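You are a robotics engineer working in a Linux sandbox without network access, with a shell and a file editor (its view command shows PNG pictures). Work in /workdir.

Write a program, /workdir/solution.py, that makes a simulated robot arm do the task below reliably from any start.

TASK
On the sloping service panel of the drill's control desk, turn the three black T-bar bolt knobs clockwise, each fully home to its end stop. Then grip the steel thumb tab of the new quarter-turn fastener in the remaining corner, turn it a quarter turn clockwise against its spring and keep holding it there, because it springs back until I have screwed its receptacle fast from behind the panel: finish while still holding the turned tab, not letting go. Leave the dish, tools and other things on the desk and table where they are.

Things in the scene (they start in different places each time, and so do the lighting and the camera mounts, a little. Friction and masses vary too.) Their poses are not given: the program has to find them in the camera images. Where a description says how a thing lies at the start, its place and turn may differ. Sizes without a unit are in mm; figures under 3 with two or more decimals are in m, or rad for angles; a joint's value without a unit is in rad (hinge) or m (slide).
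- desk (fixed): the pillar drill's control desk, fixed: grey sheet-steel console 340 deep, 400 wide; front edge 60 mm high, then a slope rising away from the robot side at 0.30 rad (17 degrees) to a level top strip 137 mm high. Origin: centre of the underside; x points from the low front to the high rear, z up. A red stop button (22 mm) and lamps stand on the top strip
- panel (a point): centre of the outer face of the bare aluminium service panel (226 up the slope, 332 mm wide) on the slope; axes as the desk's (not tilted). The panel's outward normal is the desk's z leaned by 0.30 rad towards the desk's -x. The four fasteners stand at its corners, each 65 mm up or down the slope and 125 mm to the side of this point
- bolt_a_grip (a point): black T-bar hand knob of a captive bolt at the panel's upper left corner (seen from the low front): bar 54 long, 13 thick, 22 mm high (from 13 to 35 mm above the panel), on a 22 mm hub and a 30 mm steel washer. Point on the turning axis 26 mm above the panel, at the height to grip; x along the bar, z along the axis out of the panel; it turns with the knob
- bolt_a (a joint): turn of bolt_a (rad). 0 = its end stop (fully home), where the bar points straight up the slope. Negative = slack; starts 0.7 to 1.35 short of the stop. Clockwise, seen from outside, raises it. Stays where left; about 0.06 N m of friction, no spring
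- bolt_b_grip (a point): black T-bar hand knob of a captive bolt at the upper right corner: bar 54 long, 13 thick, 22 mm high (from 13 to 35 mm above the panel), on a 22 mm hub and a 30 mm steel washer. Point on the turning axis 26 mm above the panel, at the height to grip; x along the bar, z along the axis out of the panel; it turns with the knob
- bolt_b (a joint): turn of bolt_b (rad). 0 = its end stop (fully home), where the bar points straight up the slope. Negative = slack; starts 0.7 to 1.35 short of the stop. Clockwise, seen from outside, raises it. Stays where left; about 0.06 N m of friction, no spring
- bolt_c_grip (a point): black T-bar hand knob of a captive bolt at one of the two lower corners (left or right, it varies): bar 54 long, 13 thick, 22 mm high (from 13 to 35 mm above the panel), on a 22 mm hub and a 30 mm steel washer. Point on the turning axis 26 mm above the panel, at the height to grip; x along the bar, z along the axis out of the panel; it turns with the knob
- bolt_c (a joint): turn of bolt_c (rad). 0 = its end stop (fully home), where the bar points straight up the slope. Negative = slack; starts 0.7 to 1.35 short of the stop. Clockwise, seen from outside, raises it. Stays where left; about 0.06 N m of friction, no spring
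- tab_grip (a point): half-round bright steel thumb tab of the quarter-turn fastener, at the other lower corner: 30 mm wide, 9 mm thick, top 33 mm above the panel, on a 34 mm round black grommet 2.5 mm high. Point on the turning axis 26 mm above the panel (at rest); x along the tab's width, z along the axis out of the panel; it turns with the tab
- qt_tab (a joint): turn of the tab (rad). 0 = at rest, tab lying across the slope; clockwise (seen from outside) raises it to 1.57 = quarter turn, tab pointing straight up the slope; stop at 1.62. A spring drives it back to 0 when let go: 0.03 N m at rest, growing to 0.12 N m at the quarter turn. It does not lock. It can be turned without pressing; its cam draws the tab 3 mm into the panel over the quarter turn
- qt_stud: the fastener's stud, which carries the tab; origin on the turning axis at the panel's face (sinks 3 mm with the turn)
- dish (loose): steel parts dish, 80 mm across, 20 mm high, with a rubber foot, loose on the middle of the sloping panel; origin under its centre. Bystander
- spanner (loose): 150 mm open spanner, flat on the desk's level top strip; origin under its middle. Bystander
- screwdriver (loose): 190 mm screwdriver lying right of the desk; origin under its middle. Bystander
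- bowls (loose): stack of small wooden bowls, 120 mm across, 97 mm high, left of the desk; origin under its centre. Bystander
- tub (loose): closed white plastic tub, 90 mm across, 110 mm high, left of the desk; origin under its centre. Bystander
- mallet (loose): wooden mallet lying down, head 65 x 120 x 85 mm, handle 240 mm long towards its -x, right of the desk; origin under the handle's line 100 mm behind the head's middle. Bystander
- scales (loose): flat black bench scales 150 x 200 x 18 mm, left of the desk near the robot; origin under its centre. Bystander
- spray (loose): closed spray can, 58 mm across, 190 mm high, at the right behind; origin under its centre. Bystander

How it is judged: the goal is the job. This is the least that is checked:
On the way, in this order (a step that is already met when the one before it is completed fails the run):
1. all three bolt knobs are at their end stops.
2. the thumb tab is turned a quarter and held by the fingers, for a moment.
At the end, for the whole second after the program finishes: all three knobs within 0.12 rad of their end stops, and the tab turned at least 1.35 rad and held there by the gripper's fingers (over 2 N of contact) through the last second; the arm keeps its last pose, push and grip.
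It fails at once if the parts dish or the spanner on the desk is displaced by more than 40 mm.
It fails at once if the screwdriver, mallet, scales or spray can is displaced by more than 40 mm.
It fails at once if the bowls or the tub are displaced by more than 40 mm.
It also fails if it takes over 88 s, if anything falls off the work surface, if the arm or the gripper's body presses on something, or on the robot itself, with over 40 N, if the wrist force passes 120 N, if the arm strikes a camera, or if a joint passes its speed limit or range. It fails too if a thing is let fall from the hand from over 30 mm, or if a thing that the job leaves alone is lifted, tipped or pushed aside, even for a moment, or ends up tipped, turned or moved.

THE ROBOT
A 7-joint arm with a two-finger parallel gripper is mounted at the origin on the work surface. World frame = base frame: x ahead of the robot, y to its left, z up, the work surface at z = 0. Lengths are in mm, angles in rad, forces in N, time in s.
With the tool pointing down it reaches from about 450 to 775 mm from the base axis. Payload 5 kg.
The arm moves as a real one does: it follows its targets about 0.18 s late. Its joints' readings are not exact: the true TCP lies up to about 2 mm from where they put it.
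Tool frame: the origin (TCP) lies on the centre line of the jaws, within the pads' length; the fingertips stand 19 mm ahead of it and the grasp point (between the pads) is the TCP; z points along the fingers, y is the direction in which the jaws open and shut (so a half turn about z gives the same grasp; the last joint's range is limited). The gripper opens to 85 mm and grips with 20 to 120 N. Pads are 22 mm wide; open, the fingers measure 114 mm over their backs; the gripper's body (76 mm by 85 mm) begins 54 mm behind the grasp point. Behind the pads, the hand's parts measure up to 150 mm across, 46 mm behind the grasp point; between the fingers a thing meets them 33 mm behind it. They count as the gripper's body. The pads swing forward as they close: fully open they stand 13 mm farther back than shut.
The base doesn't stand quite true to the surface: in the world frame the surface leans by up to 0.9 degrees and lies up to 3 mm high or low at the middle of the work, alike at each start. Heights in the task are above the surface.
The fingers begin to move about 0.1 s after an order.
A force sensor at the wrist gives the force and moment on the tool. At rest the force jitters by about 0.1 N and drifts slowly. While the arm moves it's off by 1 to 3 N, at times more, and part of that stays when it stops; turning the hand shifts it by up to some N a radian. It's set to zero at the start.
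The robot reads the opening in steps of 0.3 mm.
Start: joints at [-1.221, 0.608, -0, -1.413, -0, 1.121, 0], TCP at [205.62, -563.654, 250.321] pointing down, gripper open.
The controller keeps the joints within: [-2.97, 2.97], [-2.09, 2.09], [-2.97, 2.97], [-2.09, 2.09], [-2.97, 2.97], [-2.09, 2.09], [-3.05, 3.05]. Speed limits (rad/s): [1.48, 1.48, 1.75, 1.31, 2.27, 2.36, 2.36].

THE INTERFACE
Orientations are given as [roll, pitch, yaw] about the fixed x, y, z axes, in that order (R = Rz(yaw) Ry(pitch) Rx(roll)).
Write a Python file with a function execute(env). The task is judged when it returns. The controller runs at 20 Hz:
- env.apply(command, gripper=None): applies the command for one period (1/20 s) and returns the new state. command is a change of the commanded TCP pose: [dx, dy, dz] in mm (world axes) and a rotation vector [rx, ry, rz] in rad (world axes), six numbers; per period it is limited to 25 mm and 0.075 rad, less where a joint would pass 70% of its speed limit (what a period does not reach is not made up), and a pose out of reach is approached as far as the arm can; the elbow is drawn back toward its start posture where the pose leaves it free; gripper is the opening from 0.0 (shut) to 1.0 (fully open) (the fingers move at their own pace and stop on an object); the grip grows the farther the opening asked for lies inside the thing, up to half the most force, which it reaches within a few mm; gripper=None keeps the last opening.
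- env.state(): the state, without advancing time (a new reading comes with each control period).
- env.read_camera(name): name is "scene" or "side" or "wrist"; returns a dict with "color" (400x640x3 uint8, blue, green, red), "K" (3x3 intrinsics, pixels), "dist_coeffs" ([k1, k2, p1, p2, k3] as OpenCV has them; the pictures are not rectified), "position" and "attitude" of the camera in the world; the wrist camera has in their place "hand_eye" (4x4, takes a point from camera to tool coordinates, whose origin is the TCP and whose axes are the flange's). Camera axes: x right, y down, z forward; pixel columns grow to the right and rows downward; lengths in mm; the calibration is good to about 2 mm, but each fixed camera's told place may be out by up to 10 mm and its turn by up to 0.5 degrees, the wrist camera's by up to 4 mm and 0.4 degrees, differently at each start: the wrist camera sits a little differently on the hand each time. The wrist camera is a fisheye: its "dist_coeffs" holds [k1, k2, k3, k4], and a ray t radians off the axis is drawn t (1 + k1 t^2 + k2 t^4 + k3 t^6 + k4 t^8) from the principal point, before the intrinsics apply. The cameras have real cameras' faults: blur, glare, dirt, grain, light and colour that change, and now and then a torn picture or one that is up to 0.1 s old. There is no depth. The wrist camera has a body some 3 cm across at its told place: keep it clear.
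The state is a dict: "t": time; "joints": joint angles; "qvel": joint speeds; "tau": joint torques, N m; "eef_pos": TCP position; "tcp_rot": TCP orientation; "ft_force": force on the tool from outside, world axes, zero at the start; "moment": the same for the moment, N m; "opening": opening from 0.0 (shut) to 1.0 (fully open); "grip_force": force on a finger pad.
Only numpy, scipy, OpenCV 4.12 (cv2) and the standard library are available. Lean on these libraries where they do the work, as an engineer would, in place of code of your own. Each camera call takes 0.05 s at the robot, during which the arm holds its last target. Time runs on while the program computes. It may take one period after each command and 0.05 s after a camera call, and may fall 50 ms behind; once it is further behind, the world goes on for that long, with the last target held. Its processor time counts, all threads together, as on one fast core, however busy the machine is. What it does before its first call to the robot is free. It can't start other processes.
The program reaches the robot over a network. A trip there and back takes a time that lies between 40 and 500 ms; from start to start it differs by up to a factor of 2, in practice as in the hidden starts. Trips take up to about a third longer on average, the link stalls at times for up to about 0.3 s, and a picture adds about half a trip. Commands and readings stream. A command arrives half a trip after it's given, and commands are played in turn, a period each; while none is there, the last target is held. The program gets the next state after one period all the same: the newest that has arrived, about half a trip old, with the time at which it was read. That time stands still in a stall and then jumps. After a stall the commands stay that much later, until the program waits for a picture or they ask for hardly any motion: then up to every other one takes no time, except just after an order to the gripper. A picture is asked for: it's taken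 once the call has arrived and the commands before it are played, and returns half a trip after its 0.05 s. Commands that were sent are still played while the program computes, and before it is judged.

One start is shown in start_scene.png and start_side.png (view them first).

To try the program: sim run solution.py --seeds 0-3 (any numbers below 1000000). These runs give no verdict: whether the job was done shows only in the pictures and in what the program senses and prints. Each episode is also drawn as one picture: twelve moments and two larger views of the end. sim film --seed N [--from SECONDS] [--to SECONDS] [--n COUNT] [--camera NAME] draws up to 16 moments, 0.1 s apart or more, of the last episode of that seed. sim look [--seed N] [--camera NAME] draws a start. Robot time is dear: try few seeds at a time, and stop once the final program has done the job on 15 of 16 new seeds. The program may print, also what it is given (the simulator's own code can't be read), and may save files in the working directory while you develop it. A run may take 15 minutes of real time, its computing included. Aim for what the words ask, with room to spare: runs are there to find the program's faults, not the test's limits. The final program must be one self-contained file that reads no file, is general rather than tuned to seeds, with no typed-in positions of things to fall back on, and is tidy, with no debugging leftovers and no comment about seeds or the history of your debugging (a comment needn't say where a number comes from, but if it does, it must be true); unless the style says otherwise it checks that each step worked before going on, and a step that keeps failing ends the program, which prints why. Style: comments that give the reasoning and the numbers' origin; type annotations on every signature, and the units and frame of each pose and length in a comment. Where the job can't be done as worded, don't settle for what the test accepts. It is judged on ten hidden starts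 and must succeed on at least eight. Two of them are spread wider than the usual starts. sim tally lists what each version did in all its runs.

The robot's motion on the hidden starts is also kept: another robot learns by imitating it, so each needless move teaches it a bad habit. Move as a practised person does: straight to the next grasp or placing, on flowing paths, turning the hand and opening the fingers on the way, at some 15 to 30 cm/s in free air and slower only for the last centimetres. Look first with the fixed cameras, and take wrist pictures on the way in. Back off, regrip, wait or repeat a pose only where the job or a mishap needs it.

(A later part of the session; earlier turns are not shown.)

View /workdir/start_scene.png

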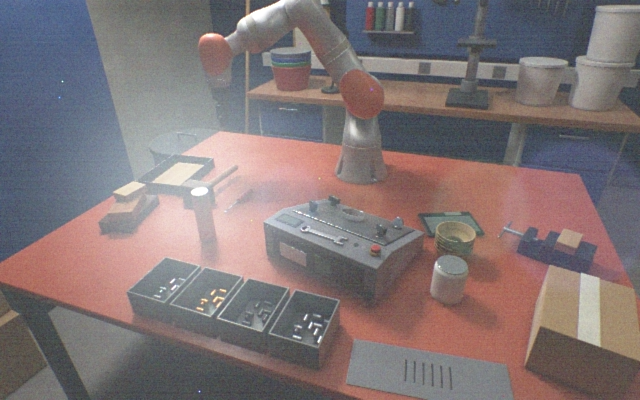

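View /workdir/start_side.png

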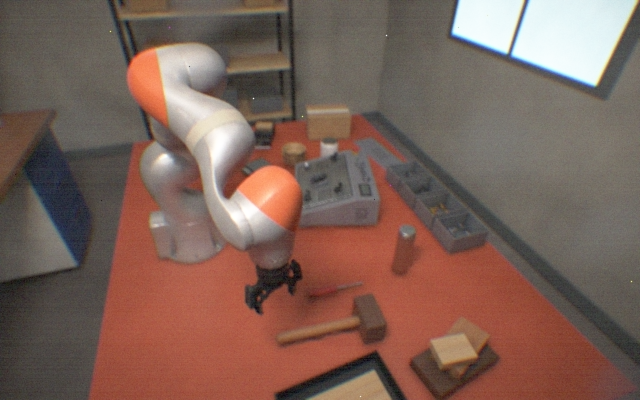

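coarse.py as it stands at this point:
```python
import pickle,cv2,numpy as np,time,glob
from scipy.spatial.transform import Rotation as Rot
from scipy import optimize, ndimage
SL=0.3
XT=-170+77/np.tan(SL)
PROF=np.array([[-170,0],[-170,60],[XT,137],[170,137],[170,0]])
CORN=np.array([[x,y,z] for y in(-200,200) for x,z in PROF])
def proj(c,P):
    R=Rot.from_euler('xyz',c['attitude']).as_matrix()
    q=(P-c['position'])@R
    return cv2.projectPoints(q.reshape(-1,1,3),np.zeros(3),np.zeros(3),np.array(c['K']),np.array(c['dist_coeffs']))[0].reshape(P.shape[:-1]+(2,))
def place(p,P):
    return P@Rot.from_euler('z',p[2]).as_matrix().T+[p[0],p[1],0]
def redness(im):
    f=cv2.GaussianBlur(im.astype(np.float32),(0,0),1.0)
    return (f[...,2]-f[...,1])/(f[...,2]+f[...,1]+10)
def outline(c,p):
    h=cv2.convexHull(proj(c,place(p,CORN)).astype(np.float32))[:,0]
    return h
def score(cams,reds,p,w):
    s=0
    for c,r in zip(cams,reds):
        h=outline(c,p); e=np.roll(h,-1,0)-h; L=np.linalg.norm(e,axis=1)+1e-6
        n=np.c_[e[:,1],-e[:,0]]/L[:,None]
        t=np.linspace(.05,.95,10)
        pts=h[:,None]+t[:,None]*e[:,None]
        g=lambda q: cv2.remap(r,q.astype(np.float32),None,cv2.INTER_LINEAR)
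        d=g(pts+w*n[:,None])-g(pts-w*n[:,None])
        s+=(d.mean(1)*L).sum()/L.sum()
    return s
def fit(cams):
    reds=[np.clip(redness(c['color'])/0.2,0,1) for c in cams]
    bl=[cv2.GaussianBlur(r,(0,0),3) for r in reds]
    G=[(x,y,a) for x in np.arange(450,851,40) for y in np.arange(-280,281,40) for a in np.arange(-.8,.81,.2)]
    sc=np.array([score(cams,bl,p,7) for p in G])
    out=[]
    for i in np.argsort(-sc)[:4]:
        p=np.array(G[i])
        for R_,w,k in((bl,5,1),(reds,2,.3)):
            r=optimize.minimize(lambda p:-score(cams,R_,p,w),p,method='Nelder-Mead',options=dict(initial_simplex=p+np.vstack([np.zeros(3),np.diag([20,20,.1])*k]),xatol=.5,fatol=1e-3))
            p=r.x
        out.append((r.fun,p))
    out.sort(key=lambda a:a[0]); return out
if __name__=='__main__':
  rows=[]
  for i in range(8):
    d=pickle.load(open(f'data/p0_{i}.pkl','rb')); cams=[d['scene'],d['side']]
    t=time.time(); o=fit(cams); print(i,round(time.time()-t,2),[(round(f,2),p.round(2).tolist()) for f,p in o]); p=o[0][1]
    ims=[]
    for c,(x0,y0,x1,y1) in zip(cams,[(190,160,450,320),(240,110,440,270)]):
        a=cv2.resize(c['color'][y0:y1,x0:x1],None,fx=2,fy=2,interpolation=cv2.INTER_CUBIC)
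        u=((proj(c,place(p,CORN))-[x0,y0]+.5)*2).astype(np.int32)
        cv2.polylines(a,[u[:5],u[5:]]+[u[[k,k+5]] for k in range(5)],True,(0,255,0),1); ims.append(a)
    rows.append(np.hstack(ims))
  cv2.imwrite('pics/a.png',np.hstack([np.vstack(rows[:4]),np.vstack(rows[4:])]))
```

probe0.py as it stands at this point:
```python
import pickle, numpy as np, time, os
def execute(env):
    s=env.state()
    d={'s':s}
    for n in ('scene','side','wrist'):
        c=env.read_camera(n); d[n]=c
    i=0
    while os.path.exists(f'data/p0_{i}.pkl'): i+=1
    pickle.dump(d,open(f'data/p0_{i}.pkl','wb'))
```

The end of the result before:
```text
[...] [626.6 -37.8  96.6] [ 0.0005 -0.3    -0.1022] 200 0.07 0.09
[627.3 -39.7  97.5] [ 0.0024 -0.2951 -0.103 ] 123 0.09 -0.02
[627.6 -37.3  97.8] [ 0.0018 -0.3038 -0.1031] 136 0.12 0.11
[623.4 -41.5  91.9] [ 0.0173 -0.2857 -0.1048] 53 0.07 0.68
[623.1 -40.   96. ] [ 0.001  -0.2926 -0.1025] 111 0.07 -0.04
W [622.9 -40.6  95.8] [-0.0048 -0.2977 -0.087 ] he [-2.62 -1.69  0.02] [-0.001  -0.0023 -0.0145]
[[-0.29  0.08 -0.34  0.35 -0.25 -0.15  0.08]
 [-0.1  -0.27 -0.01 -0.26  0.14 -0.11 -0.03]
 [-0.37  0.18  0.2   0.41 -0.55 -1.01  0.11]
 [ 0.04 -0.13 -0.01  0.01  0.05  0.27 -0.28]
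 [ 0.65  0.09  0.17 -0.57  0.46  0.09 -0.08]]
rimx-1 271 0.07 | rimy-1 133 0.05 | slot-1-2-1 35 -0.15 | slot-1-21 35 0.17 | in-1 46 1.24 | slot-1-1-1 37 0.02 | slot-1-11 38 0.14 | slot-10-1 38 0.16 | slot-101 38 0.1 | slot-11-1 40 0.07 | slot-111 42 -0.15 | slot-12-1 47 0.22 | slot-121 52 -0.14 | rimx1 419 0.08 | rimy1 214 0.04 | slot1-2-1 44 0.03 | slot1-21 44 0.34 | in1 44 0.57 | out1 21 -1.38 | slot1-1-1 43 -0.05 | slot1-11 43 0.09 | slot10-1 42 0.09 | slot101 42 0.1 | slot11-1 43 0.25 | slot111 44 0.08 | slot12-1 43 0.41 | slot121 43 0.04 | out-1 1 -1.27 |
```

```bash
cd /workdir; cat > solution.py <<'E'
"""Turn the three T-bar knobs of the service panel home, then turn and hold the quarter-turn tab.

1. The fixed cameras find the desk to about 20 mm, by its outline against the red table.
2. A wrist picture on the way in finds the panel by its rim and vent slots, tells the tab from the
   lower knob and gives the bars' angles.
3. At each fastener one more picture refines the panel's pose and the camera's place on the hand.
   The jaws close and the hand spins about the fastener's axis.

Lengths are in mm, angles in rad, forces in N, moments in N m, time in s. A pose is a 4x4 matrix that
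takes points from the named frame to the world, unless its comment says otherwise. Frames:
  desk:  origin at the centre of the underside, x from the low front to the rear, z up;
  panel: origin at the centre of the outer face, x up the slope, y to the left, z out of the panel;
  tool:  origin at the TCP, z along the fingers, y the direction in which the jaws open.
A fastener's "slack" is the angle of its bar or tab, anticlockwise from straight up the slope, so
every fastener is turned to slack 0.
"""
from dataclasses import dataclass
from typing import Any

import cv2
import numpy as np
from scipy import linalg, ndimage, optimize, special
from scipy.interpolate import BPoly
from scipy.spatial.transform import Rotation, Slerp

Array = np.ndarray
Picture = dict[str, Any]  # as env.read_camera returns it

# ---- Desk and panel: sizes from the task unless marked as measured ----
SLOPE = 0.30
SLOPE_RUN = (137 - 60) / np.tan(SLOPE)  # mm along the desk's x
DESK_CORNERS = np.array([(x, y, z) for y in (-200, 200) for x, z in  # mm, desk frame
                         ((-170, 0), (-170, 60), (SLOPE_RUN - 170, 137), (170, 137), (170, 0))])
PANEL_CENTRE = np.array([SLOPE_RUN / 2 - 170, 0, (60 + 137) / 2])  # mm, desk frame: mid-slope
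PANEL_HALF = (113, 166)  # mm, panel x and y
CORNER_X, CORNER_Y = 65, 125  # mm, panel frame: the fasteners stand at +- these
# Vent slots, mm in the panel frame, measured in wrist pictures rectified onto the panel.
SLOT_X = 4 + 12 * np.arange(-2, 3)
SLOT_Y = (78, 152)  # mirrored on both sides
SLOT_HALF_WIDTH = 2
BAR_CORNERS = np.array([(x, y, z) for x in (-27, 27) for y in (-6.5, 6.5)  # mm, about the knob's
                        for z in (13, 35)])                               # foot, x along the bar
FOOT_RADIUS = 17  # mm: covers a knob's washer or the tab's grommet
TAB_SINK = 3.0  # mm along the panel's -z over the quarter turn

# ---- Arm: link lengths of a KUKA iiwa 14, which reproduce the start pose from the start joints ----
PERIOD = 0.05
SHOULDER = np.array([0.0, 0.0, 360.0])  # mm, world
UPPER_ARM, FOREARM, WRIST_TO_TCP = 420.0, 400.0, 280.4  # mm
MIN_WRIST_REACH = 419.0  # mm from the shoulder: the elbow is then at 2.07 of its 2.09 rad
FULL_OPENING = 85.0  # mm
FINGERTIP = 19.0  # mm, tool z

# ---- Motion ----
# The controller drops what exceeds 70% of a joint's speed limit (1.04 rad/s at the base, 0.92 at
# the elbow, 1.65 at the last joint), so paths are timed to stay below that.
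SPEED = 280.0  # mm/s in free air
BASE_RATE, ELBOW_RATE, HAND_RATE = 0.75, 0.70, 1.30  # rad/s
RAMP_TIME = 0.3  # s to get up to speed, and to stop
SETTLE_TIME = 0.3  # s: the arm is 0.18 s late and a picture may be 0.1 s old
ARC_HEIGHT = 65.0  # mm, control points of a hop: the fingertips pass some 35 mm over the knobs
BUMP_FORCE = 25.0  # N in free air, far above the sensor's error of a few N

# ---- Gripping ----
GRIP_HEIGHT = 26.0  # mm, panel z: the middle of the pads' overlap with the bar or tab
OPEN_WIDTH = 42.0  # mm: 14 mm to spare on each side of a bar, yet quick to close
ATTEMPTS = 3


class StepFailed(Exception):
    """A step did not have the effect it should have."""


@dataclass
class Fastener:
    """A knob or the tab."""
    name: str
    foot: Array  # mm, panel frame: where its axis meets the panel
    slack: float  # rad
    thickness: float  # mm between the pads
    tip_height: float  # mm, panel z of the fingertips when gripping


def knob(name: str, foot: Array, slack: float) -> Fastener:
    """The fingertips stay 6 mm above the hub (13 mm high), which is wider than the bar."""
    return Fastener(name, foot, slack, thickness=13.0, tip_height=19.0)


def tab(foot: Array) -> Fastener:
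    """The tab narrows to its round top, so it is gripped lower down, where it fills the pads."""
    return Fastener("tab", foot, np.pi / 2, thickness=9.0, tip_height=14.0)


# ---------------------------------------------------------------- geometry

def make_pose(rotation: Rotation, position: Array) -> Array:
    """4x4 pose from a rotation and a position in mm."""
    pose = np.eye(4)
    pose[:3, :3], pose[:3, 3] = rotation.as_matrix(), position
    return pose


def small_pose(change: Array) -> Array:
    """4x4 pose from a shift (mm) followed by a rotation vector (rad)."""
    return make_pose(Rotation.from_rotvec(change[3:6]), change[:3])


def rotation_of(pose: Array) -> Rotation:
    return Rotation.from_matrix(pose[:3, :3])


def transform(pose: Array, points: Array) -> Array:
    """Apply a pose to points (..., 3) in mm."""
    return points @ pose[:3, :3].T + pose[:3, 3]


def desk_pose(place: Array) -> Array:
    """Pose of a desk that stands on the table at world (x mm, y mm, yaw rad)."""
    return small_pose(np.array([place[0], place[1], 0, 0, 0, place[2]]))


def project_fisheye(picture: Picture, to_camera: Array, points: Array) -> Array:
    """Pixels (..., 2) of points (..., 3) in mm; to_camera takes them to the wrist camera's frame."""
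    rays = transform(to_camera, points).reshape(-1, 1, 3)
    flat = rays[..., :2] / np.maximum(rays[..., 2:], 1.0)  # points behind land outside the picture
    pixels = cv2.fisheye.distortPoints(flat, np.asarray(picture["K"]), np.asarray(picture["dist_coeffs"]))
    return pixels.reshape(points.shape[:-1] + (2,))


def sample(image: Array, pixels: Array) -> Array:
    """Interpolated values of a float image at pixels (n, ..., 2); NaN outside the image."""
    grid = pixels.reshape(len(pixels), -1, 2).astype(np.float32)
    return cv2.remap(image, grid, None, cv2.INTER_LINEAR, borderValue=np.nan).reshape(pixels.shape[:-1])


# ---------------------------------------------------------------- fixed cameras

class DeskView:
    """A fixed camera's picture, reduced to how red each pixel is."""

    def __init__(self, picture: Picture) -> None:
        camera = make_pose(Rotation.from_euler("xyz", picture["attitude"]), picture["position"])
        self.to_camera = np.linalg.inv(camera)  # world to camera
        self.intrinsics = np.asarray(picture["K"])
        colour = cv2.undistort(picture["color"], self.intrinsics, np.asarray(picture["dist_coeffs"]))
        _, green, red = cv2.split(cv2.GaussianBlur(colour.astype(np.float32), (0, 0), 1.0))
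        # A ratio, so shadow and exposure hardly matter: near 0 on the desk, 1 on most of the table.
        self.redness = np.clip((red - green) / (red + green + 10) / 0.25, 0, 1)
        self.blurred = cv2.GaussianBlur(self.redness, (0, 0), 3.0)

    def contrast(self, desk: Array, rough: bool) -> float:
        """How much redder it is just outside the outline of a desk at this pose than just inside."""
        rays = transform(self.to_camera @ desk, DESK_CORNERS) @ self.intrinsics.T
        outline = cv2.convexHull((rays[:, :2] / rays[:, 2:]).astype(np.float32))[:, 0]
        sides = np.roll(outline, -1, axis=0) - outline
        lengths = np.linalg.norm(sides, axis=1)
        outward = (sides[:, ::-1] * (1, -1) / lengths[:, None])[:, None]
        points = outline[:, None] + np.linspace(0.05, 0.95, 10)[:, None] * sides[:, None]
        image, gap = (self.blurred, 6.0) if rough else (self.redness, 2.0)  # gap in pixels
        step = sample(image, points + gap * outward) - sample(image, points - gap * outward)
        return float(np.average(np.nan_to_num(step).mean(axis=1), weights=lengths))


def find_panel_roughly(pictures: list[Picture]) -> Array:
    """The panel's pose, from the desk's outline in the fixed cameras' pictures."""
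    views = [DeskView(picture) for picture in pictures]

    def cost(place: Array, rough: bool) -> float:
        desk = desk_pose(place)
        return -sum(view.contrast(desk, rough) for view in views) / len(views)

    def refine(place: Array) -> optimize.OptimizeResult:
        for rough, size in ((True, 20.0), (False, 6.0)):  # simplex size in mm, at a 200 mm lever
            simplex = place + np.vstack([np.zeros(3), np.diag([size, size, size / 200])])
            fit = optimize.minimize(cost, place, args=(rough,), method="Nelder-Mead",
                                    options={"initial_simplex": simplex, "xatol": 1.0, "fatol": 1e-3})
            place = fit.x
        return fit

    # Every place (world x, y, yaw) where the desk faces the robot and its panel is within reach.
    grid = np.mgrid[450:851:40, -240:241:40, -0.6:0.61:0.2].reshape(3, -1).T
    ranking = np.argsort([cost(place, True) for place in grid])
    best = min((refine(grid[i]) for i in ranking[:4]), key=lambda fit: fit.fun)
    if -best.fun < 0.08:
        raise StepFailed("no desk outline in the fixed cameras' pictures")
    return desk_pose(best.x) @ make_pose(Rotation.from_euler("y", -SLOPE), PANEL_CENTRE)


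# ---------------------------------------------------------------- wrist camera

def panel_edges() -> tuple[Array, Array]:
    """Points on the rim and the slots (mm, panel frame), and unit normals from bright to dark."""
    rows = []
    for side in (-1, 1):
        rows += [(side * PANEL_HALF[0], y, 0, side, 0, 0) for y in range(-160, 161, 8)]
        rows += [(x, side * PANEL_HALF[1], 0, 0, side, 0) for x in range(-108, 109, 6)]
        for x in SLOT_X:
            rows += [(x, side * SLOT_Y[0], 0, 0, side, 0), (x, side * SLOT_Y[1], 0, 0, -side, 0)]
            rows += [(x + flank * SLOT_HALF_WIDTH, side * y, 0, -flank, 0, 0)
                     for flank in (-1, 1) for y in np.linspace(SLOT_Y[0] + 5, SLOT_Y[1] - 5, 5)]
    table = np.array(rows, dtype=float)
    return table[:, :3], table[:, 3:]


EDGE_POINTS, EDGE_NORMALS = panel_edges()
EDGE_TANGENTS = np.cross(EDGE_NORMALS, (0, 0, 1))


class WristView:
    """A wrist picture and the tool's pose when it was taken."""

    def __init__(self, picture: Picture, tool: Array) -> None:
        self.picture, self.tool = picture, tool
        self.grey = cv2.cvtColor(picture["color"], cv2.COLOR_BGR2GRAY).astype(np.float32)
        # Blank the half-open hand. In wrist pictures its fingertips reach up to about row 240, and
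        # the links fall away to either side.
        rows, columns = np.indices(self.grey.shape)
        self.grey[rows > 238 + 0.6 * np.maximum(abs(columns - 320) - 85, 0)] = np.nan

    def pixels(self, to_camera: Array, points: Array) -> Array:
        return project_fisheye(self.picture, to_camera, points)

    def find_edges(self, to_camera: Array, reach: float) -> tuple[Array, Array, Array]:
        """Look for each panel edge within `reach` mm of where to_camera (panel to camera) puts it.

        Returns the model points that were found (mm, panel frame), their pixels and their unit
        normals in the picture.
        """
        spacing, margin = 0.25, 8  # mm between samples; samples beyond the reach, for the filter
        offsets = np.arange(-reach / spacing - margin, reach / spacing + margin + 1) * spacing
        lines = EDGE_POINTS[:, None] + offsets[:, None] * EDGE_NORMALS[:, None]
        profiles = np.mean([sample(self.grey, self.pixels(to_camera, lines + along * EDGE_TANGENTS[:, None]))
                            for along in (-1, 0, 1)], axis=0)
        visible = np.isfinite(profiles).all(axis=1)
        profiles = np.nan_to_num(profiles)
        fall = -ndimage.gaussian_filter1d(profiles, 2.5, axis=1, order=1)
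        peak = fall[:, margin:-margin].argmax(axis=1) + margin
        index = np.arange(len(peak))
        bright, dark = profiles[index, peak - 6], profiles[index, peak + 6]
        # A real edge darkens by 30% and by more than the grain, and peaks inside the search range.
        found = visible & (dark < 0.7 * bright) & (bright - dark > 8) & (abs(offsets[peak]) < reach)
        points = lines[index, peak][found]
        if len(points) == 0:
            raise StepFailed("no panel edges in the wrist picture")
        pixels = self.pixels(to_camera, points)
        along = self.pixels(to_camera, points + EDGE_TANGENTS[found]) - pixels
        across = self.pixels(to_camera, points + EDGE_NORMALS[found]) - pixels
        normals = along[:, ::-1] * (1, -1) / np.linalg.norm(along, axis=1, keepdims=True)
        normals *= np.sign(np.sum(normals * across, axis=1, keepdims=True))
        return EDGE_POINTS[found], pixels, normals

    def match_panel(self, to_camera: Array) -> Array:
        """The shift and turn within its plane (a pose in the panel frame) that best lays the panel's
        dark lines on the picture's; searches about 80 mm and 0.3 rad each way."""
        cell = 2.0  # mm per cell of the rectified picture
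        half_picture, half_pattern = np.array([120, 140]), np.array([80, 100])  # cells, panel x and y
        cells = np.moveaxis(np.indices(2 * half_picture + 1), 0, -1) - half_picture
        plane = np.dstack([cells * cell, np.zeros(cells.shape[:2])])
        # A black-hat of the logarithm picks out thin dark lines alike in any light.
        log_grey = np.log(np.nan_to_num(self.grey) + 8)
        lines = np.minimum(cv2.morphologyEx(log_grey, cv2.MORPH_BLACKHAT, np.ones((7, 7))), 0.7)
        rectified = np.nan_to_num(sample(cv2.GaussianBlur(lines, (0, 0), 1.5), self.pixels(to_camera, plane)))
        matches = []
        for turn in np.arange(-0.3, 0.301, 0.02):
            dark = Rotation.from_euler("z", turn).apply(EDGE_POINTS + 1.5 * EDGE_NORMALS)[:, :2]
            pattern = np.zeros(2 * half_pattern + 1, np.float32)
            pattern[tuple((np.round(dark / cell).astype(int) + half_pattern).T)] = 1
            _, score, _, corner = cv2.minMaxLoc(cv2.matchTemplate(rectified, pattern, cv2.TM_CCORR))
            x, y = (corner[::-1] + half_pattern - half_picture) * cell
            matches.append((score, x, y, turn))
        _, x, y, turn = max(matches)
        return small_pose(np.array([x, y, 0, 0, 0, turn]))

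    def find_bar(self, to_camera: Array, foot: Array) -> tuple[float, float]:
        """Slack of a black bar over this foot (mm, panel frame), and how dark it is there: from 0
        (like the panel) to 1. The disc at the foot is left out, being dark on knobs and tab alike."""
        ring = np.array([(np.cos(a), np.sin(a), 0) for a in np.linspace(0, 2 * np.pi, 24, endpoint=False)])
        slacks = np.arange(-0.2, 1.6, 0.03)
        bars = self.pixels(to_camera, foot + np.array(
            [Rotation.from_euler("z", slack).apply(BAR_CORNERS) for slack in slacks]))
        disc = self.pixels(to_camera, foot + FOOT_RADIUS * ring)
        low = np.floor(np.vstack([bars.reshape(-1, 2), disc]).min(axis=0)) - 4
        size = (np.ceil(np.vstack([bars.reshape(-1, 2), disc]).max(axis=0)) + 4 - low).astype(int)
        patch = sample(self.grey, np.moveaxis(np.indices(size[::-1])[::-1], 0, -1) + low)

        def cover(pixels: Array) -> Array:
            hull = cv2.convexHull(np.round((pixels - low) * 16).astype(np.int32))
            return cv2.fillConvexPoly(np.zeros(patch.shape, np.uint8), hull, 1, shift=4) > 0

        usable = np.isfinite(patch) & ~cover(disc)
        masks = [cover(bar) & usable for bar in bars]
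        if min(mask.sum() for mask in masks) < 30:
            raise StepFailed("a fastener is out of the wrist camera's view")
        # Black plastic is far darker than half the panel's brightness; most shadows are not.
        darkness = special.expit((0.5 - patch / (np.percentile(patch[usable], 70) + 1)) / 0.08)
        best = int(np.argmax([np.sum(darkness[mask] - 0.5) for mask in masks]))
        return float(slacks[best]), float(darkness[masks[best]].mean())


class PanelTracker:
    """Iterated Kalman filter for the panel's pose and the error in the wrist camera's mount.

    The two come apart because the hand is turned differently in each picture. The pose is the one
    that the joint readings imply nearby, so their error of up to 2 mm drops out as well.
    """

    def __init__(self, rough_panel: Array) -> None:
        self.panel = rough_panel
        self.mount = np.eye(4)  # tool frame: correction of the told hand-eye pose
        # Standard deviations (mm, rad): the panel's pose in its own frame, then the mount's.
        self.covariance = np.diag(np.square([20, 20, 10, 0.015, 0.015, 0.05,
                                             2.5, 2.5, 2.5, 0.005, 0.005, 0.01]))
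        self.last_place: Array | None = None  # mm, world: the TCP at the last picture

    def to_camera(self, view: WristView, change: Array = np.zeros(12)) -> Array:
        """Pose that takes panel points to the camera frame, after a change of the filter's state."""
        camera = view.tool @ self.mount @ small_pose(change[6:12]) @ view.picture["hand_eye"]
        return np.linalg.inv(camera) @ self.panel @ small_pose(change[:6])

    def acquire(self, view: WristView) -> None:
        """Lock on from the rough pose, in a picture that shows most of the panel's 378 edge points."""
        for _ in range(2):  # the first match also corrects the height, and so the second one's scale
            matched = self.panel @ view.match_panel(self.to_camera(view))
            yaw = rotation_of(matched).as_euler("xyz")[2]
            self.panel = make_pose(Rotation.from_euler("xyz", [0, -SLOPE, yaw]),
                                   np.append(matched[:2, 3], PANEL_CENTRE[2]))
        self.update(view, needed=130)

    def update(self, view: WristView, needed: int = 35) -> None:
        """Take in a picture, provided that `needed` edge points fit to within a pixel."""
        covariance = self.covariance.copy()
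        if self.last_place is not None:
            # The joint readings' error changes with posture; views 250 mm apart disagreed by 1 mm or less.
            drift = 0.2 + np.linalg.norm(view.tool[:3, 3] - self.last_place) / 400  # mm
            covariance[:6, :6] += np.diag(np.square(drift * np.array([1, 1, 1, 0.002, 0.002, 0.002])))
        # A 13th unknown takes up the shift of all edges towards dark or bright by glare (pixels).
        whiten = linalg.block_diag(linalg.cholesky(np.linalg.inv(covariance)), 2.0)
        change = np.zeros(13)
        for reach in (6.0, 3.0, 2.0):  # mm; under half the slots' 12 mm pitch
            points, pixels, normals = view.find_edges(self.to_camera(view, change), reach)

            def residuals(trial: Array) -> Array:
                miss = view.pixels(self.to_camera(view, trial), points) - pixels
                miss = np.sum(miss * normals, axis=1) + trial[12]
                # Cauchy loss at 1 pixel, written out so that it does not weaken the prior.
                return np.concatenate([np.sign(miss) * np.sqrt(np.log1p(miss ** 2)), whiten @ trial])

            fit = optimize.least_squares(residuals, change, method="lm", x_scale="jac", ftol=1e-3)
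            change = fit.x
        fitting = int(np.sum(fit.fun[:len(points)] ** 2 < np.log(2)))
        if fitting < max(needed, 0.7 * len(points)):
            raise StepFailed(f"only {fitting} of {len(points)} edge points fit the panel")
        self.panel = self.panel @ small_pose(change[:6])
        self.mount = self.mount @ small_pose(change[6:12])
        self.covariance = np.linalg.inv(fit.jac.T @ fit.jac)[:12, :12]
        self.last_place = view.tool[:3, 3]


def plan_fasteners(view: WristView, to_camera: Array) -> list[Fastener]:
    """The fasteners in working order: round the panel from the right, where the hand comes from,
    ending at the tab. to_camera takes panel points to the camera frame."""
    feet = {"lower right": (-1, -1), "upper right": (1, -1), "upper left": (1, 1), "lower left": (-1, 1)}
    knobs, darkness = {}, {}
    for corner, (up, left) in feet.items():
        foot = np.array([up * CORNER_X, left * CORNER_Y, 0.0])
        slack, darkness[corner] = view.find_bar(to_camera, foot)
        knobs[corner] = knob(f"{corner} knob", foot, float(np.clip(slack, 0.7, 1.35)))  # the task's range
    tab_corner, knob_corner = sorted(("lower right", "lower left"), key=darkness.get)
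    if darkness[knob_corner] - darkness[tab_corner] < 0.1:
        raise StepFailed("cannot tell the tab from the lower knob")
    last = tab(knobs.pop(tab_corner).foot)
    return [*knobs.values(), last]


# ---------------------------------------------------------------- arm

def wrist_offset(position: Array, rotation: Rotation, lever: float = WRIST_TO_TCP) -> Array:
    """Shoulder to wrist (mm, world axes), with the tool axis' point `lever` mm from the wrist at `position`."""
    return position - rotation.apply([0, 0, lever]) - SHOULDER


def lean_into_reach(position: Array, rotation: Rotation, lever: float = WRIST_TO_TCP) -> Rotation:
    """Lean the hand about `position` (mm, world) just enough to keep the elbow off its limit.

    Square to the slope, the wrist stands 83 mm nearer the base than the TCP, which is too near at
    the lower corners of a near desk. The pads drive a bar well enough when leaned, like a universal joint.
    """
    for _ in range(8):
        wrist = wrist_offset(position, rotation, lever)
        short = np.maximum(MIN_WRIST_REACH - np.linalg.norm(wrist, axis=-1, keepdims=True), 0)
        axis = np.cross(wrist, rotation.apply([0, 0, 1]))
        rotation = Rotation.from_rotvec(axis / np.linalg.norm(axis, axis=-1, keepdims=True) * short / lever) * rotation
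    return rotation


def tool_pose(panel: Array, aim: Array, distance: float, slack: float, lean: float = 0.0) -> Array:
    """Tool pose that points at `aim` (mm, panel frame) from `distance` mm, with its x along a bar of
    this slack. `lean` (rad) tips it from the panel's normal towards the vertical."""
    point = transform(panel, aim)
    rotation = rotation_of(panel) * Rotation.from_euler("YZX", [lean, slack, np.pi])
    rotation = lean_into_reach(point, rotation, WRIST_TO_TCP + distance)
    return make_pose(rotation, point - rotation.apply([0, 0, distance]))


def grip_pose(panel: Array, fastener: Fastener, slack: float, sink: float = 0.0) -> Array:
    """Tool pose that holds a fastener at this slack, `sink` mm (panel -z) lower than at rest."""
    distance = FINGERTIP - (GRIP_HEIGHT - fastener.tip_height)
    return tool_pose(panel, fastener.foot + (0, 0, GRIP_HEIGHT - sink), distance, slack)


class Arm:
    """Streams smooth paths to the robot and keeps track of the pose it has been sent to."""

    def __init__(self, env: Any) -> None:
        self.env = env
        self.state = env.state()
        self.target = self.pose()

    def pose(self) -> Array:
        """The tool's pose as last read."""
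        return make_pose(Rotation.from_euler("xyz", self.state["tcp_rot"]), self.state["eef_pos"])

    def width(self) -> float:
        """The opening in mm."""
        return self.state["opening"] * FULL_OPENING

    def step(self, pose: Array, width: float | None = None) -> None:
        """Command a tool pose, and perhaps an opening in mm, for one period."""
        turn = (rotation_of(pose) * rotation_of(self.target).inv()).as_rotvec()
        command = np.concatenate([pose[:3, 3] - self.target[:3, 3], turn])
        self.state = self.env.apply(command, None if width is None else width / FULL_OPENING)
        self.target = pose

    def hold(self, duration: float) -> None:
        for _ in range(round(duration / PERIOD)):
            self.step(self.target)

    def catch_up(self) -> None:
        """Wait for a reading taken after all commands so far were played, however slow the link is.

        A picture is the one call that waits for them; the picture itself is not needed.
        """
        self.env.read_camera("wrist")
        self.state = self.env.state()

    def path(self, goal: Array, rise: float = 0.0, descent: float = 0.0) -> list[Array]:
        """Tool poses, one a period, along a Bezier curve to `goal`. It leaves along the fingers by
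        up to `rise` mm and arrives along them from up to `descent` mm, turning the hand in between."""
        start, end = self.target[:3, 3], goal[:3, 3]
        up, down = start - rise * self.target[:3, 2], end - descent * goal[:3, 2]
        share = np.linspace(0, 1, 80)
        positions = BPoly(np.array([start, up, up, down, down, end])[:, None], [0, 1])(share)
        progress = BPoly(np.array([[0.0], [0], [0], [1], [1], [1]]), [0, 1])(share)
        ends = Rotation.concatenate([rotation_of(self.target), rotation_of(goal)])
        rotations = lean_into_reach(positions, Slerp([0, 1], ends)(np.clip(progress, 0, 1)))

        # Each stretch takes as long as its slowest part: the TCP, the base, the elbow or the hand.
        speed = np.full(len(share), SPEED)
        if descent > 0:  # slow down to 60 mm/s over the last 55 mm
            speed = np.minimum(speed, 60 + 4 * np.linalg.norm(positions - end, axis=1))
        wrist = wrist_offset(positions, rotations)
        azimuth = np.unwrap(np.arctan2(wrist[:, 1], wrist[:, 0]))
        elbow = np.arccos(np.clip((np.sum(wrist ** 2, axis=1) - UPPER_ARM ** 2 - FOREARM ** 2)
                                  / (2 * UPPER_ARM * FOREARM), -1, 1))
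        on_arm = Rotation.from_euler("z", -azimuth[:, None]) * rotations
        needs = [np.linalg.norm(np.diff(positions, axis=0), axis=1) / speed[1:],
                 abs(np.diff(azimuth)) / BASE_RATE, abs(np.diff(elbow)) / ELBOW_RATE,
                 (on_arm[1:] * on_arm[:-1].inv()).magnitude() / HAND_RATE,
                 (rotations[1:] * rotations[:-1].inv()).magnitude() / HAND_RATE]
        clock = np.append(0, np.cumsum(np.max(needs, axis=0) + 1e-6))
        # Run through that timetable at a pace that swells and fades over RAMP_TIME.
        pace = np.convolve(np.ones(int(np.ceil(clock[-1] / PERIOD))), np.hanning(round(RAMP_TIME / PERIOD) + 2)[1:-1])
        moments = np.minimum(np.cumsum(pace) / pace.sum() * clock[-1], clock[-1])
        places = np.column_stack([np.interp(moments, clock, axis) for axis in positions.T])
        return [make_pose(turn, place) for turn, place in zip(Slerp(clock, rotations)(moments), places)]

    def travel(self, goal: Array, rise: float = 0.0, descent: float = 0.0) -> None:
        """Move through free air (see path), setting the jaws on the way; stops at a bump."""
        resting_force = self.state["ft_force"]
        for pose in self.path(goal, rise, descent):
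            self.step(pose, OPEN_WIDTH)
            if np.linalg.norm(self.state["ft_force"]) > BUMP_FORCE + np.linalg.norm(resting_force):
                raise StepFailed("the hand bumped into something")

    def look(self) -> WristView:
        """A wrist picture with the arm at rest in free air."""
        self.hold(SETTLE_TIME)
        for _ in range(5):
            picture = self.env.read_camera("wrist")
            self.state = self.env.state()
            if np.max(np.abs(self.state["qvel"])) < 0.025:  # rad/s; the readings jitter by 0.005
                self.target = self.pose()  # forget any motion that the controller dropped
                return WristView(picture, self.pose())
        raise StepFailed("the arm does not come to rest")


# ---------------------------------------------------------------- the job

def survey(arm: Arm) -> tuple[PanelTracker, list[Fastener]]:
    """Find the desk, go there, and find the panel and its fasteners on the way in."""
    for attempt in range(ATTEMPTS):
        try:
            if attempt != 1:
                rough = find_panel_roughly([arm.env.read_camera(name) for name in ("scene", "side")])
            # Over the right edge, aimed just below the lower corner so that the fingers hide no fastener.
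            arm.travel(tool_pose(rough, np.array([-85.0, -105.0, 0.0]), 200.0, 0.0, lean=0.2))
            view = arm.look()
            tracker = PanelTracker(rough)
            tracker.acquire(view)
            return tracker, plan_fasteners(view, tracker.to_camera(view))
        except StepFailed as failure:
            print(f"survey: {failure}")
    raise StepFailed("the panel and its fasteners were not found")


def grip(arm: Arm, tracker: PanelTracker, fastener: Fastener, rise: float) -> None:
    """Hop to a fastener, centre on it by a last picture and close the jaws."""
    arm.travel(grip_pose(tracker.panel, fastener, fastener.slack), rise, ARC_HEIGHT)
    try:
        tracker.update(arm.look())
    except StepFailed as failure:
        print(f"{fastener.name}: {failure}; going by the earlier pictures")
    for pose in arm.path(grip_pose(tracker.panel, fastener, fastener.slack)):
        arm.step(pose, fastener.thickness - SQUEEZE)
    for _ in range(40):
        if arm.state["grip_force"] > 10:
            break
        arm.hold(PERIOD)
    print(fastener.name, 'grip', arm.width(), arm.state['grip_force'])


SQUEEZE = 4.0


def execute(env: Any) -> None:
    arm = Arm(env)
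    tracker, fasteners = survey(arm)
    rise = 0.0
    for f in fasteners:
        grip(arm, tracker, f, rise)
        rise = ARC_HEIGHT
        arm.hold(0.3)
        goal = grip_pose(tracker.panel, f, -0.08) if f.name != 'tab' else grip_pose(tracker.panel, f, -0.01, TAB_SINK)
        for pose in arm.path(goal):
            arm.step(pose)
        arm.hold(0.6)
        if f.name != 'tab':
            arm.step(arm.target, OPEN_WIDTH)
            arm.hold(0.5)
E
cat > wrap.py <<'E'

# ---- development logging ----
import pickle as _pk
_execute=execute
class _Env:
    def __init__(s,e): s.e=e; s.log=[]; s.pics=[]; s.g=1.0; s.ev=[]
    def state(s): return s.e.state()
    def apply(s,c,gripper=None):
        st=s.e.apply(c,gripper); s.g=s.g if gripper is None else gripper; s.log.append((np.array(c),s.g,st)); return st
    def read_camera(s,n):
        c=s.e.read_camera(n); s.pics.append((n,c,s.e.state(),len(s.log))); return c
def execute(env):
    e=_Env(env); _u=PanelTracker.update; _p=plan_fasteners
    def upd(self,view,*a,**k):
        old=self.panel.copy(); _u(self,view,*a,**k)
        tip=transform(np.linalg.inv(self.panel),view.tool[:3,3]); 
        print(' t%.1f'%env.state()['t'],'panel',self.panel[:3,3].round(1),rotation_of(self.panel).as_euler('xyz').round(3),'shift',(tip-transform(np.linalg.inv(old),view.tool[:3,3])).round(1),'mount',self.mount[:3,3].round(1),'lean %.2f'%np.arccos(-view.tool[:3,2]@self.panel[:3,2]))
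        e.ev.append((self.panel.copy(),self.mount.copy(),len(e.pics)-1))
    def pl(*a):
        r=_p(*a); print(' ',[(f.name,round(f.slack,2)) for f in r]); return r
    PanelTracker.update=upd; globals()['plan_fasteners']=pl
    try: _execute(e)
    finally:
        k='%d_%d'%tuple(e.pics[0][1]['position'][:2]*10); print('log',k)
        _pk.dump(dict(log=e.log,pics=e.pics,ev=e.ev),open(f'data/r_{k}.pkl','wb'))
E
cat > off.py <<'E'
from solution import *
import pickle,glob,time
for i in range(8):
    d=pickle.load(open(f'data/p0_{i}.pkl','rb'));t=time.time();W=find_panel_roughly([d['scene'],d['side']]);print(W[:3,3].round(),rotation_of(W).as_euler('xyz').round(2),time.time()-t)
for f in sorted(glob.glob('data/p1_*')):
    d=pickle.load(open(f,'rb'));tr=PanelTracker(find_panel_roughly(d['cams']))
    for i,(tag,c,s) in enumerate(d['pics'][1:]):
        v=WristView(c,make_pose(Rotation.from_euler('xyz',s['tcp_rot']),s['eef_pos']));t=time.time()
        try: (tr.acquire if i==0 else tr.update)(v)
        except StepFailed as e: print(e)
        print(tr.panel[:3,3].round(1),tr.mount[:3,3].round(1),round(time.time()-t,3),end=' ')
        for a in(-1,1):
            for b in(-1,1):
                try: print(np.round(v.find_bar(tr.to_camera(v),np.array([a*65,b*125,0.])),2),end='')
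                except StepFailed: print('[   -    ]',end='')
        print(round(time.time()-t,3))
d=pickle.load(open(f,'rb'))
for p,r,s in d['log'][40:68]: print(round(s['t'],2),np.linalg.norm(p-s['eef_pos']).round(2),abs(s['qvel']).max().round(3),s['moment'].round(3))
print(len(EDGE_POINTS))
E
OMP_NUM_THREADS=1 python3 off.py
```

```text
[490.  63.  99.] [ 0.   -0.3   0.22] 0.23189711570739746
[615.  11.  98.] [-0.   -0.3   0.19] 0.24662280082702637
[493. -87.  98.] [-0.   -0.3  -0.23] 0.2316608428955078
[530. -47.  98.] [ 0.   -0.3   0.11] 0.22614622116088867
[589. -24.  98.] [-0.   -0.3   0.14] 0.24347400665283203
[630. -29.  98.] [-0.   -0.3  -0.08] 0.24313998222351074
[563. -26.  98.] [ 0.   -0.3   0.25] 0.21067214012145996
[590.  95.  98.] [ 0.   -0.3   0.02] 0.21143674850463867
[505.9  62.8  98.4] [-0. -0. -0.] 0.152 [   -    ][1.6 0.1][0.88 0.62][1.33 0.24]0.16
[506.9  62.3  97.7] [-0.2  0.6  1.1] 0.018 [0.91 0.17][   -    ][0.73 0.6 ][   -    ]0.026
[505.8  63.5  97.7] [ 0.7 -0.2  1.4] 0.017 [   -    ][-0.2   0.07][0.85 0.29][   -    ]0.024
[504.   63.9  97.6] [ 0.7 -1.5  1.2] 0.019 [   -    ][   -    ][0.94 0.47][1.09 0.57]0.027
[504.7  64.   97.6] [ 1.6 -1.6  1.3] 0.016 [   -    ][1.06 0.09][   -    ][1.3  0.61]0.024
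[608.5  -9.7  95.1] [ 0.  -0.  -0.2] 0.148 [   -    ][1.  0.6][1.21 0.62][   -    ]0.155
[608.3 -10.1  95.4] [ 0.  -0.  -0.3] 0.018 [1.24 0.28][   -    ][1.   0.65][   -    ]0.027
[608.5  -9.8  95.4] [ 0.3  0.5 -0.3] 0.016 [   -    ][1.15 0.59][1.03 0.73][   -    ]0.024
[606.5 -11.2  95.1] [-1.3 -0.7 -0.3] 0.021 [   -    ][   -    ][1.27 0.4 ][0.7  0.63]0.028
[606.9 -11.4  95.1] [-0.9 -0.5 -0.3] 0.017 [   -    ][0.94 0.66][   -    ][0.61 0.64]0.025
[626.4 -38.1  96.8] [-0.   0.  -0.1] 0.151 [   -    ][1.6  0.31][0.82 0.69][1.57 0.84]0.159
[626.2 -39.   97. ] [ 0.   0.  -0.1] 0.018 [1.21 0.34][   -    ][0.61 0.53][   -    ]0.026
[626.7 -39.3  97.2] [-0.3  0.9 -0.1] 0.017 [   -    ][-0.2   0.17][0.79 0.4 ][   -    ]0.025
[622.1 -41.1  96.5] [-3.5 -1.6 -0.1] 0.019 [   -    ][   -    ][0.88 0.56][1.6  0.75]0.027
[622.5 -41.3  96.3] [-3.1 -1.5 -0.1] 0.017 [   -    ][1.3  0.03][   -    ][1.27 0.65]0.024
2.79 69.38 0.511 [0.08  0.236 0.022]
2.84 67.86 0.506 [0.085 0.243 0.021]
2.89 66.14 0.499 [0.047 0.224 0.019]
2.94 64.25 0.494 [0.042 0.231 0.024]
2.99 62.17 0.492 [0.07  0.259 0.027]
3.04 59.93 0.482 [0.055 0.291 0.028]
3.09 57.54 0.472 [0.055 0.268 0.021]
3.14 54.99 0.463 [0.028 0.268 0.03 ]
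3.19 52.28 0.453 [0.019 0.281 0.03 ]
3.24 49.43 0.443 [0.013 0.309 0.036]
3.29 46.46 0.426 [0.029 0.31  0.024]
3.34 43.36 0.415 [0.037 0.301 0.016]
3.39 40.14 0.398 [-0.013  0.284  0.039]
3.44 36.83 0.38 [0.008 0.279 0.025]
3.49 33.4 0.36 [0.007 0.297 0.029]
3.54 29.89 0.341 [-0.027  0.299  0.031]
3.59 26.3 0.321 [-0.004  0.323  0.028]
3.64 22.66 0.295 [-0.018  0.317  0.023]
3.68 19.86 0.273 [-0.01   0.316  0.025]
3.68 21.03 0.273 [-0.01   0.316  0.025]
3.79 11.36 0.218 [-0.037  0.288  0.044]
3.84 7.98 0.167 [-0.014  0.341  0.027]
3.89 5.49 0.137 [-0.011  0.342  0.017]
3.94 3.62 0.116 [-0.036  0.347  0.025]
3.99 2.28 0.111 [-0.038  0.335  0.023]
4.04 1.41 0.109 [-0.055  0.315  0.025]
4.09 0.85 0.115 [-0.045  0.332  0.023]
4.14 0.52 0.118 [-0.063  0.321  0.023]
276
```

```bash
cd /workdir; python3 - <<'E'
s=open('solution.py').read()
s=s.replace("378 edge","276 edge").replace("needed=130","needed=110")
s=s.replace('''        for _ in range(5):
            picture = self.env.read_camera("wrist")
            self.state = self.env.state()
            if np.max(np.abs(self.state["qvel"])) < 0.025:  # rad/s; the readings jitter by 0.005
''','''        for _ in range(5):
            before = self.state["eef_pos"]
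            picture = self.env.read_camera("wrist")
            self.state = self.env.state()
            # At rest: on its target, or not moving any more (mm).
            if min(np.linalg.norm(self.state["eef_pos"] - other) for other in (self.target[:3, 3], before)) < 0.5:
''')
s=s.replace('''        speed = np.full(len(share), SPEED)
        if descent > 0:  # slow down to 60 mm/s over the last 55 mm
            speed = np.minimum(speed, 60 + 4 * np.linalg.norm(positions - end, axis=1))
''','''        # The TCP slows down to 60 mm/s over the last 55 mm.
        speed = np.minimum(SPEED, 60 + 4 * np.linalg.norm(positions - end, axis=1))
''')
open('solution.py','w').write(s)
E
cat > pl.py <<'E'
import pickle,sys,numpy as np
from scipy.spatial.transform import Rotation as R
d=pickle.load(open(f'data/r_{sys.argv[1]}.pkl','rb'));W=d['ev'][-1][0]
a,b,k=float(sys.argv[2]),float(sys.argv[3]),int(sys.argv[4])
np.set_printoptions(suppress=True,linewidth=200)
for c,g,s in d['log'][::k]:
    if a<=s['t']<=b:
        r=R.from_euler('xyz',s['tcp_rot']).as_matrix();x=W[:3,:3].T@r[:,0]
        print('%.2f'%s['t'],(W[:3,:3].T@(s['eef_pos']-W[:3,3])).round(1),'sl %.3f'%np.arctan2(x[1],x[0]),'g %.0f w %.1f gf %.0f'%(g*85,s['opening']*85,s['grip_force']),'F',(r.T@s['ft_force']).round(1),'M',(r.T@s['moment']).round(2),'q4 %.3f'%s['joints'][3])
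E
cat solution.py wrap.py > dev.py; sim run dev.py --seeds 4,0
```

```text
seed 4: ran (25.5 s, 0.53 s of it while the program computed)
  peaks (forces smoothed over 0.04 s; joint_speed as a share of its limit): {'wrist_N': 103.22, 'joint_speed': 0.49}
  printed:
     t3.5 panel [608.9 -10.5  95.4] [-0.003 -0.299  0.113] shift [ 1.5 -2.6  2.4] mount [-0.   0.  -0.2] lean 0.20
      [('upper right knob', 1.09), ('upper left knob', 0.94), ('lower left knob', 1.09), ('tab', 1.57)]
     t5.6 panel [607.3  -9.9  95.7] [-0.004 -0.298  0.116] shift [ 0.9 -0.9 -0.7] mount [-0.8 -0.5 -0.2] lean 0.00
    upper right knob grip 11.51282201405152 61.00706219673157
    upper left knob: only 20 of 20 edge points fit the panel; going by the earlier pictures
    upper left knob grip 13.922482435597187 16.491110673523508
     t15.6 panel [607.7 -10.9  95. ] [-0.006 -0.295  0.124] shift [0.8 1.4 0.6] mount [-0.1 -0.5 -0.3] lean 0.00
    lower left knob grip 14.190222482435594 35.41134464379866
     t21.4 panel [607.1 -10.2  94.8] [-0.007 -0.295  0.122] shift [ 0.7 -0.9 -0.2] mount [-0.3 -0.9  0.1] lean 0.00
    tab grip 7.764461358313817 63.62107515335083
    log 16183_4279
seed 0: ran (25.08 s, 0.5 s of it while the program computed)
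  peaks (forces smoothed over 0.04 s; joint_speed as a share of its limit): {'wrist_N': 79.33, 'joint_speed': 0.51}
  printed:
     t3.7 panel [504.8  63.4  99.8] [ 0.004 -0.301  0.207] shift [-1.   3.1 -0.5] mount [ 0.  -0.   0.1] lean 0.20
      [('lower right knob', 0.88), ('upper right knob', 0.82), ('upper left knob', 1.35), ('tab', 1.57)]
     t5.5 panel [506.8  64.1 100. ] [-0.    -0.296  0.209] shift [-2.4 -0.3 -0.4] mount [ 1.8 -1.1 -0.1] lean 0.10
    lower right knob grip 11.78056206088993 60.45111055020243
     t10.2 panel [505.5  64.6  98.9] [ 0.    -0.297  0.216] shift [ 0.6 -1.1  0.9] mount [ 1.9 -1.1  1.1] lean 0.00
    upper right knob grip 11.51282201405152 61.9297993183136
     t15.3 panel [504.9  64.1  98.5] [-0.003 -0.297  0.22 ] shift [ 1.4 -0.   0.4] mount [ 1.8 -0.9  0.8] lean 0.00
    upper left knob grip 11.51282201405152 62.229838371276855
     t20.9 panel [505.4  64.3  97.6] [-0.004 -0.295  0.221] shift [-0.2 -0.1  1. ] mount [ 2.1 -1.2  1.7] lean 0.20
    tab grip 9.906381733021076 62.76403024792671
    log 16026_4092
seed 0 drawn, picture: /workdir/pics/film_13_0.png
seed 4 drawn, picture: /workdir/pics/film_13_4.png
2 run
```

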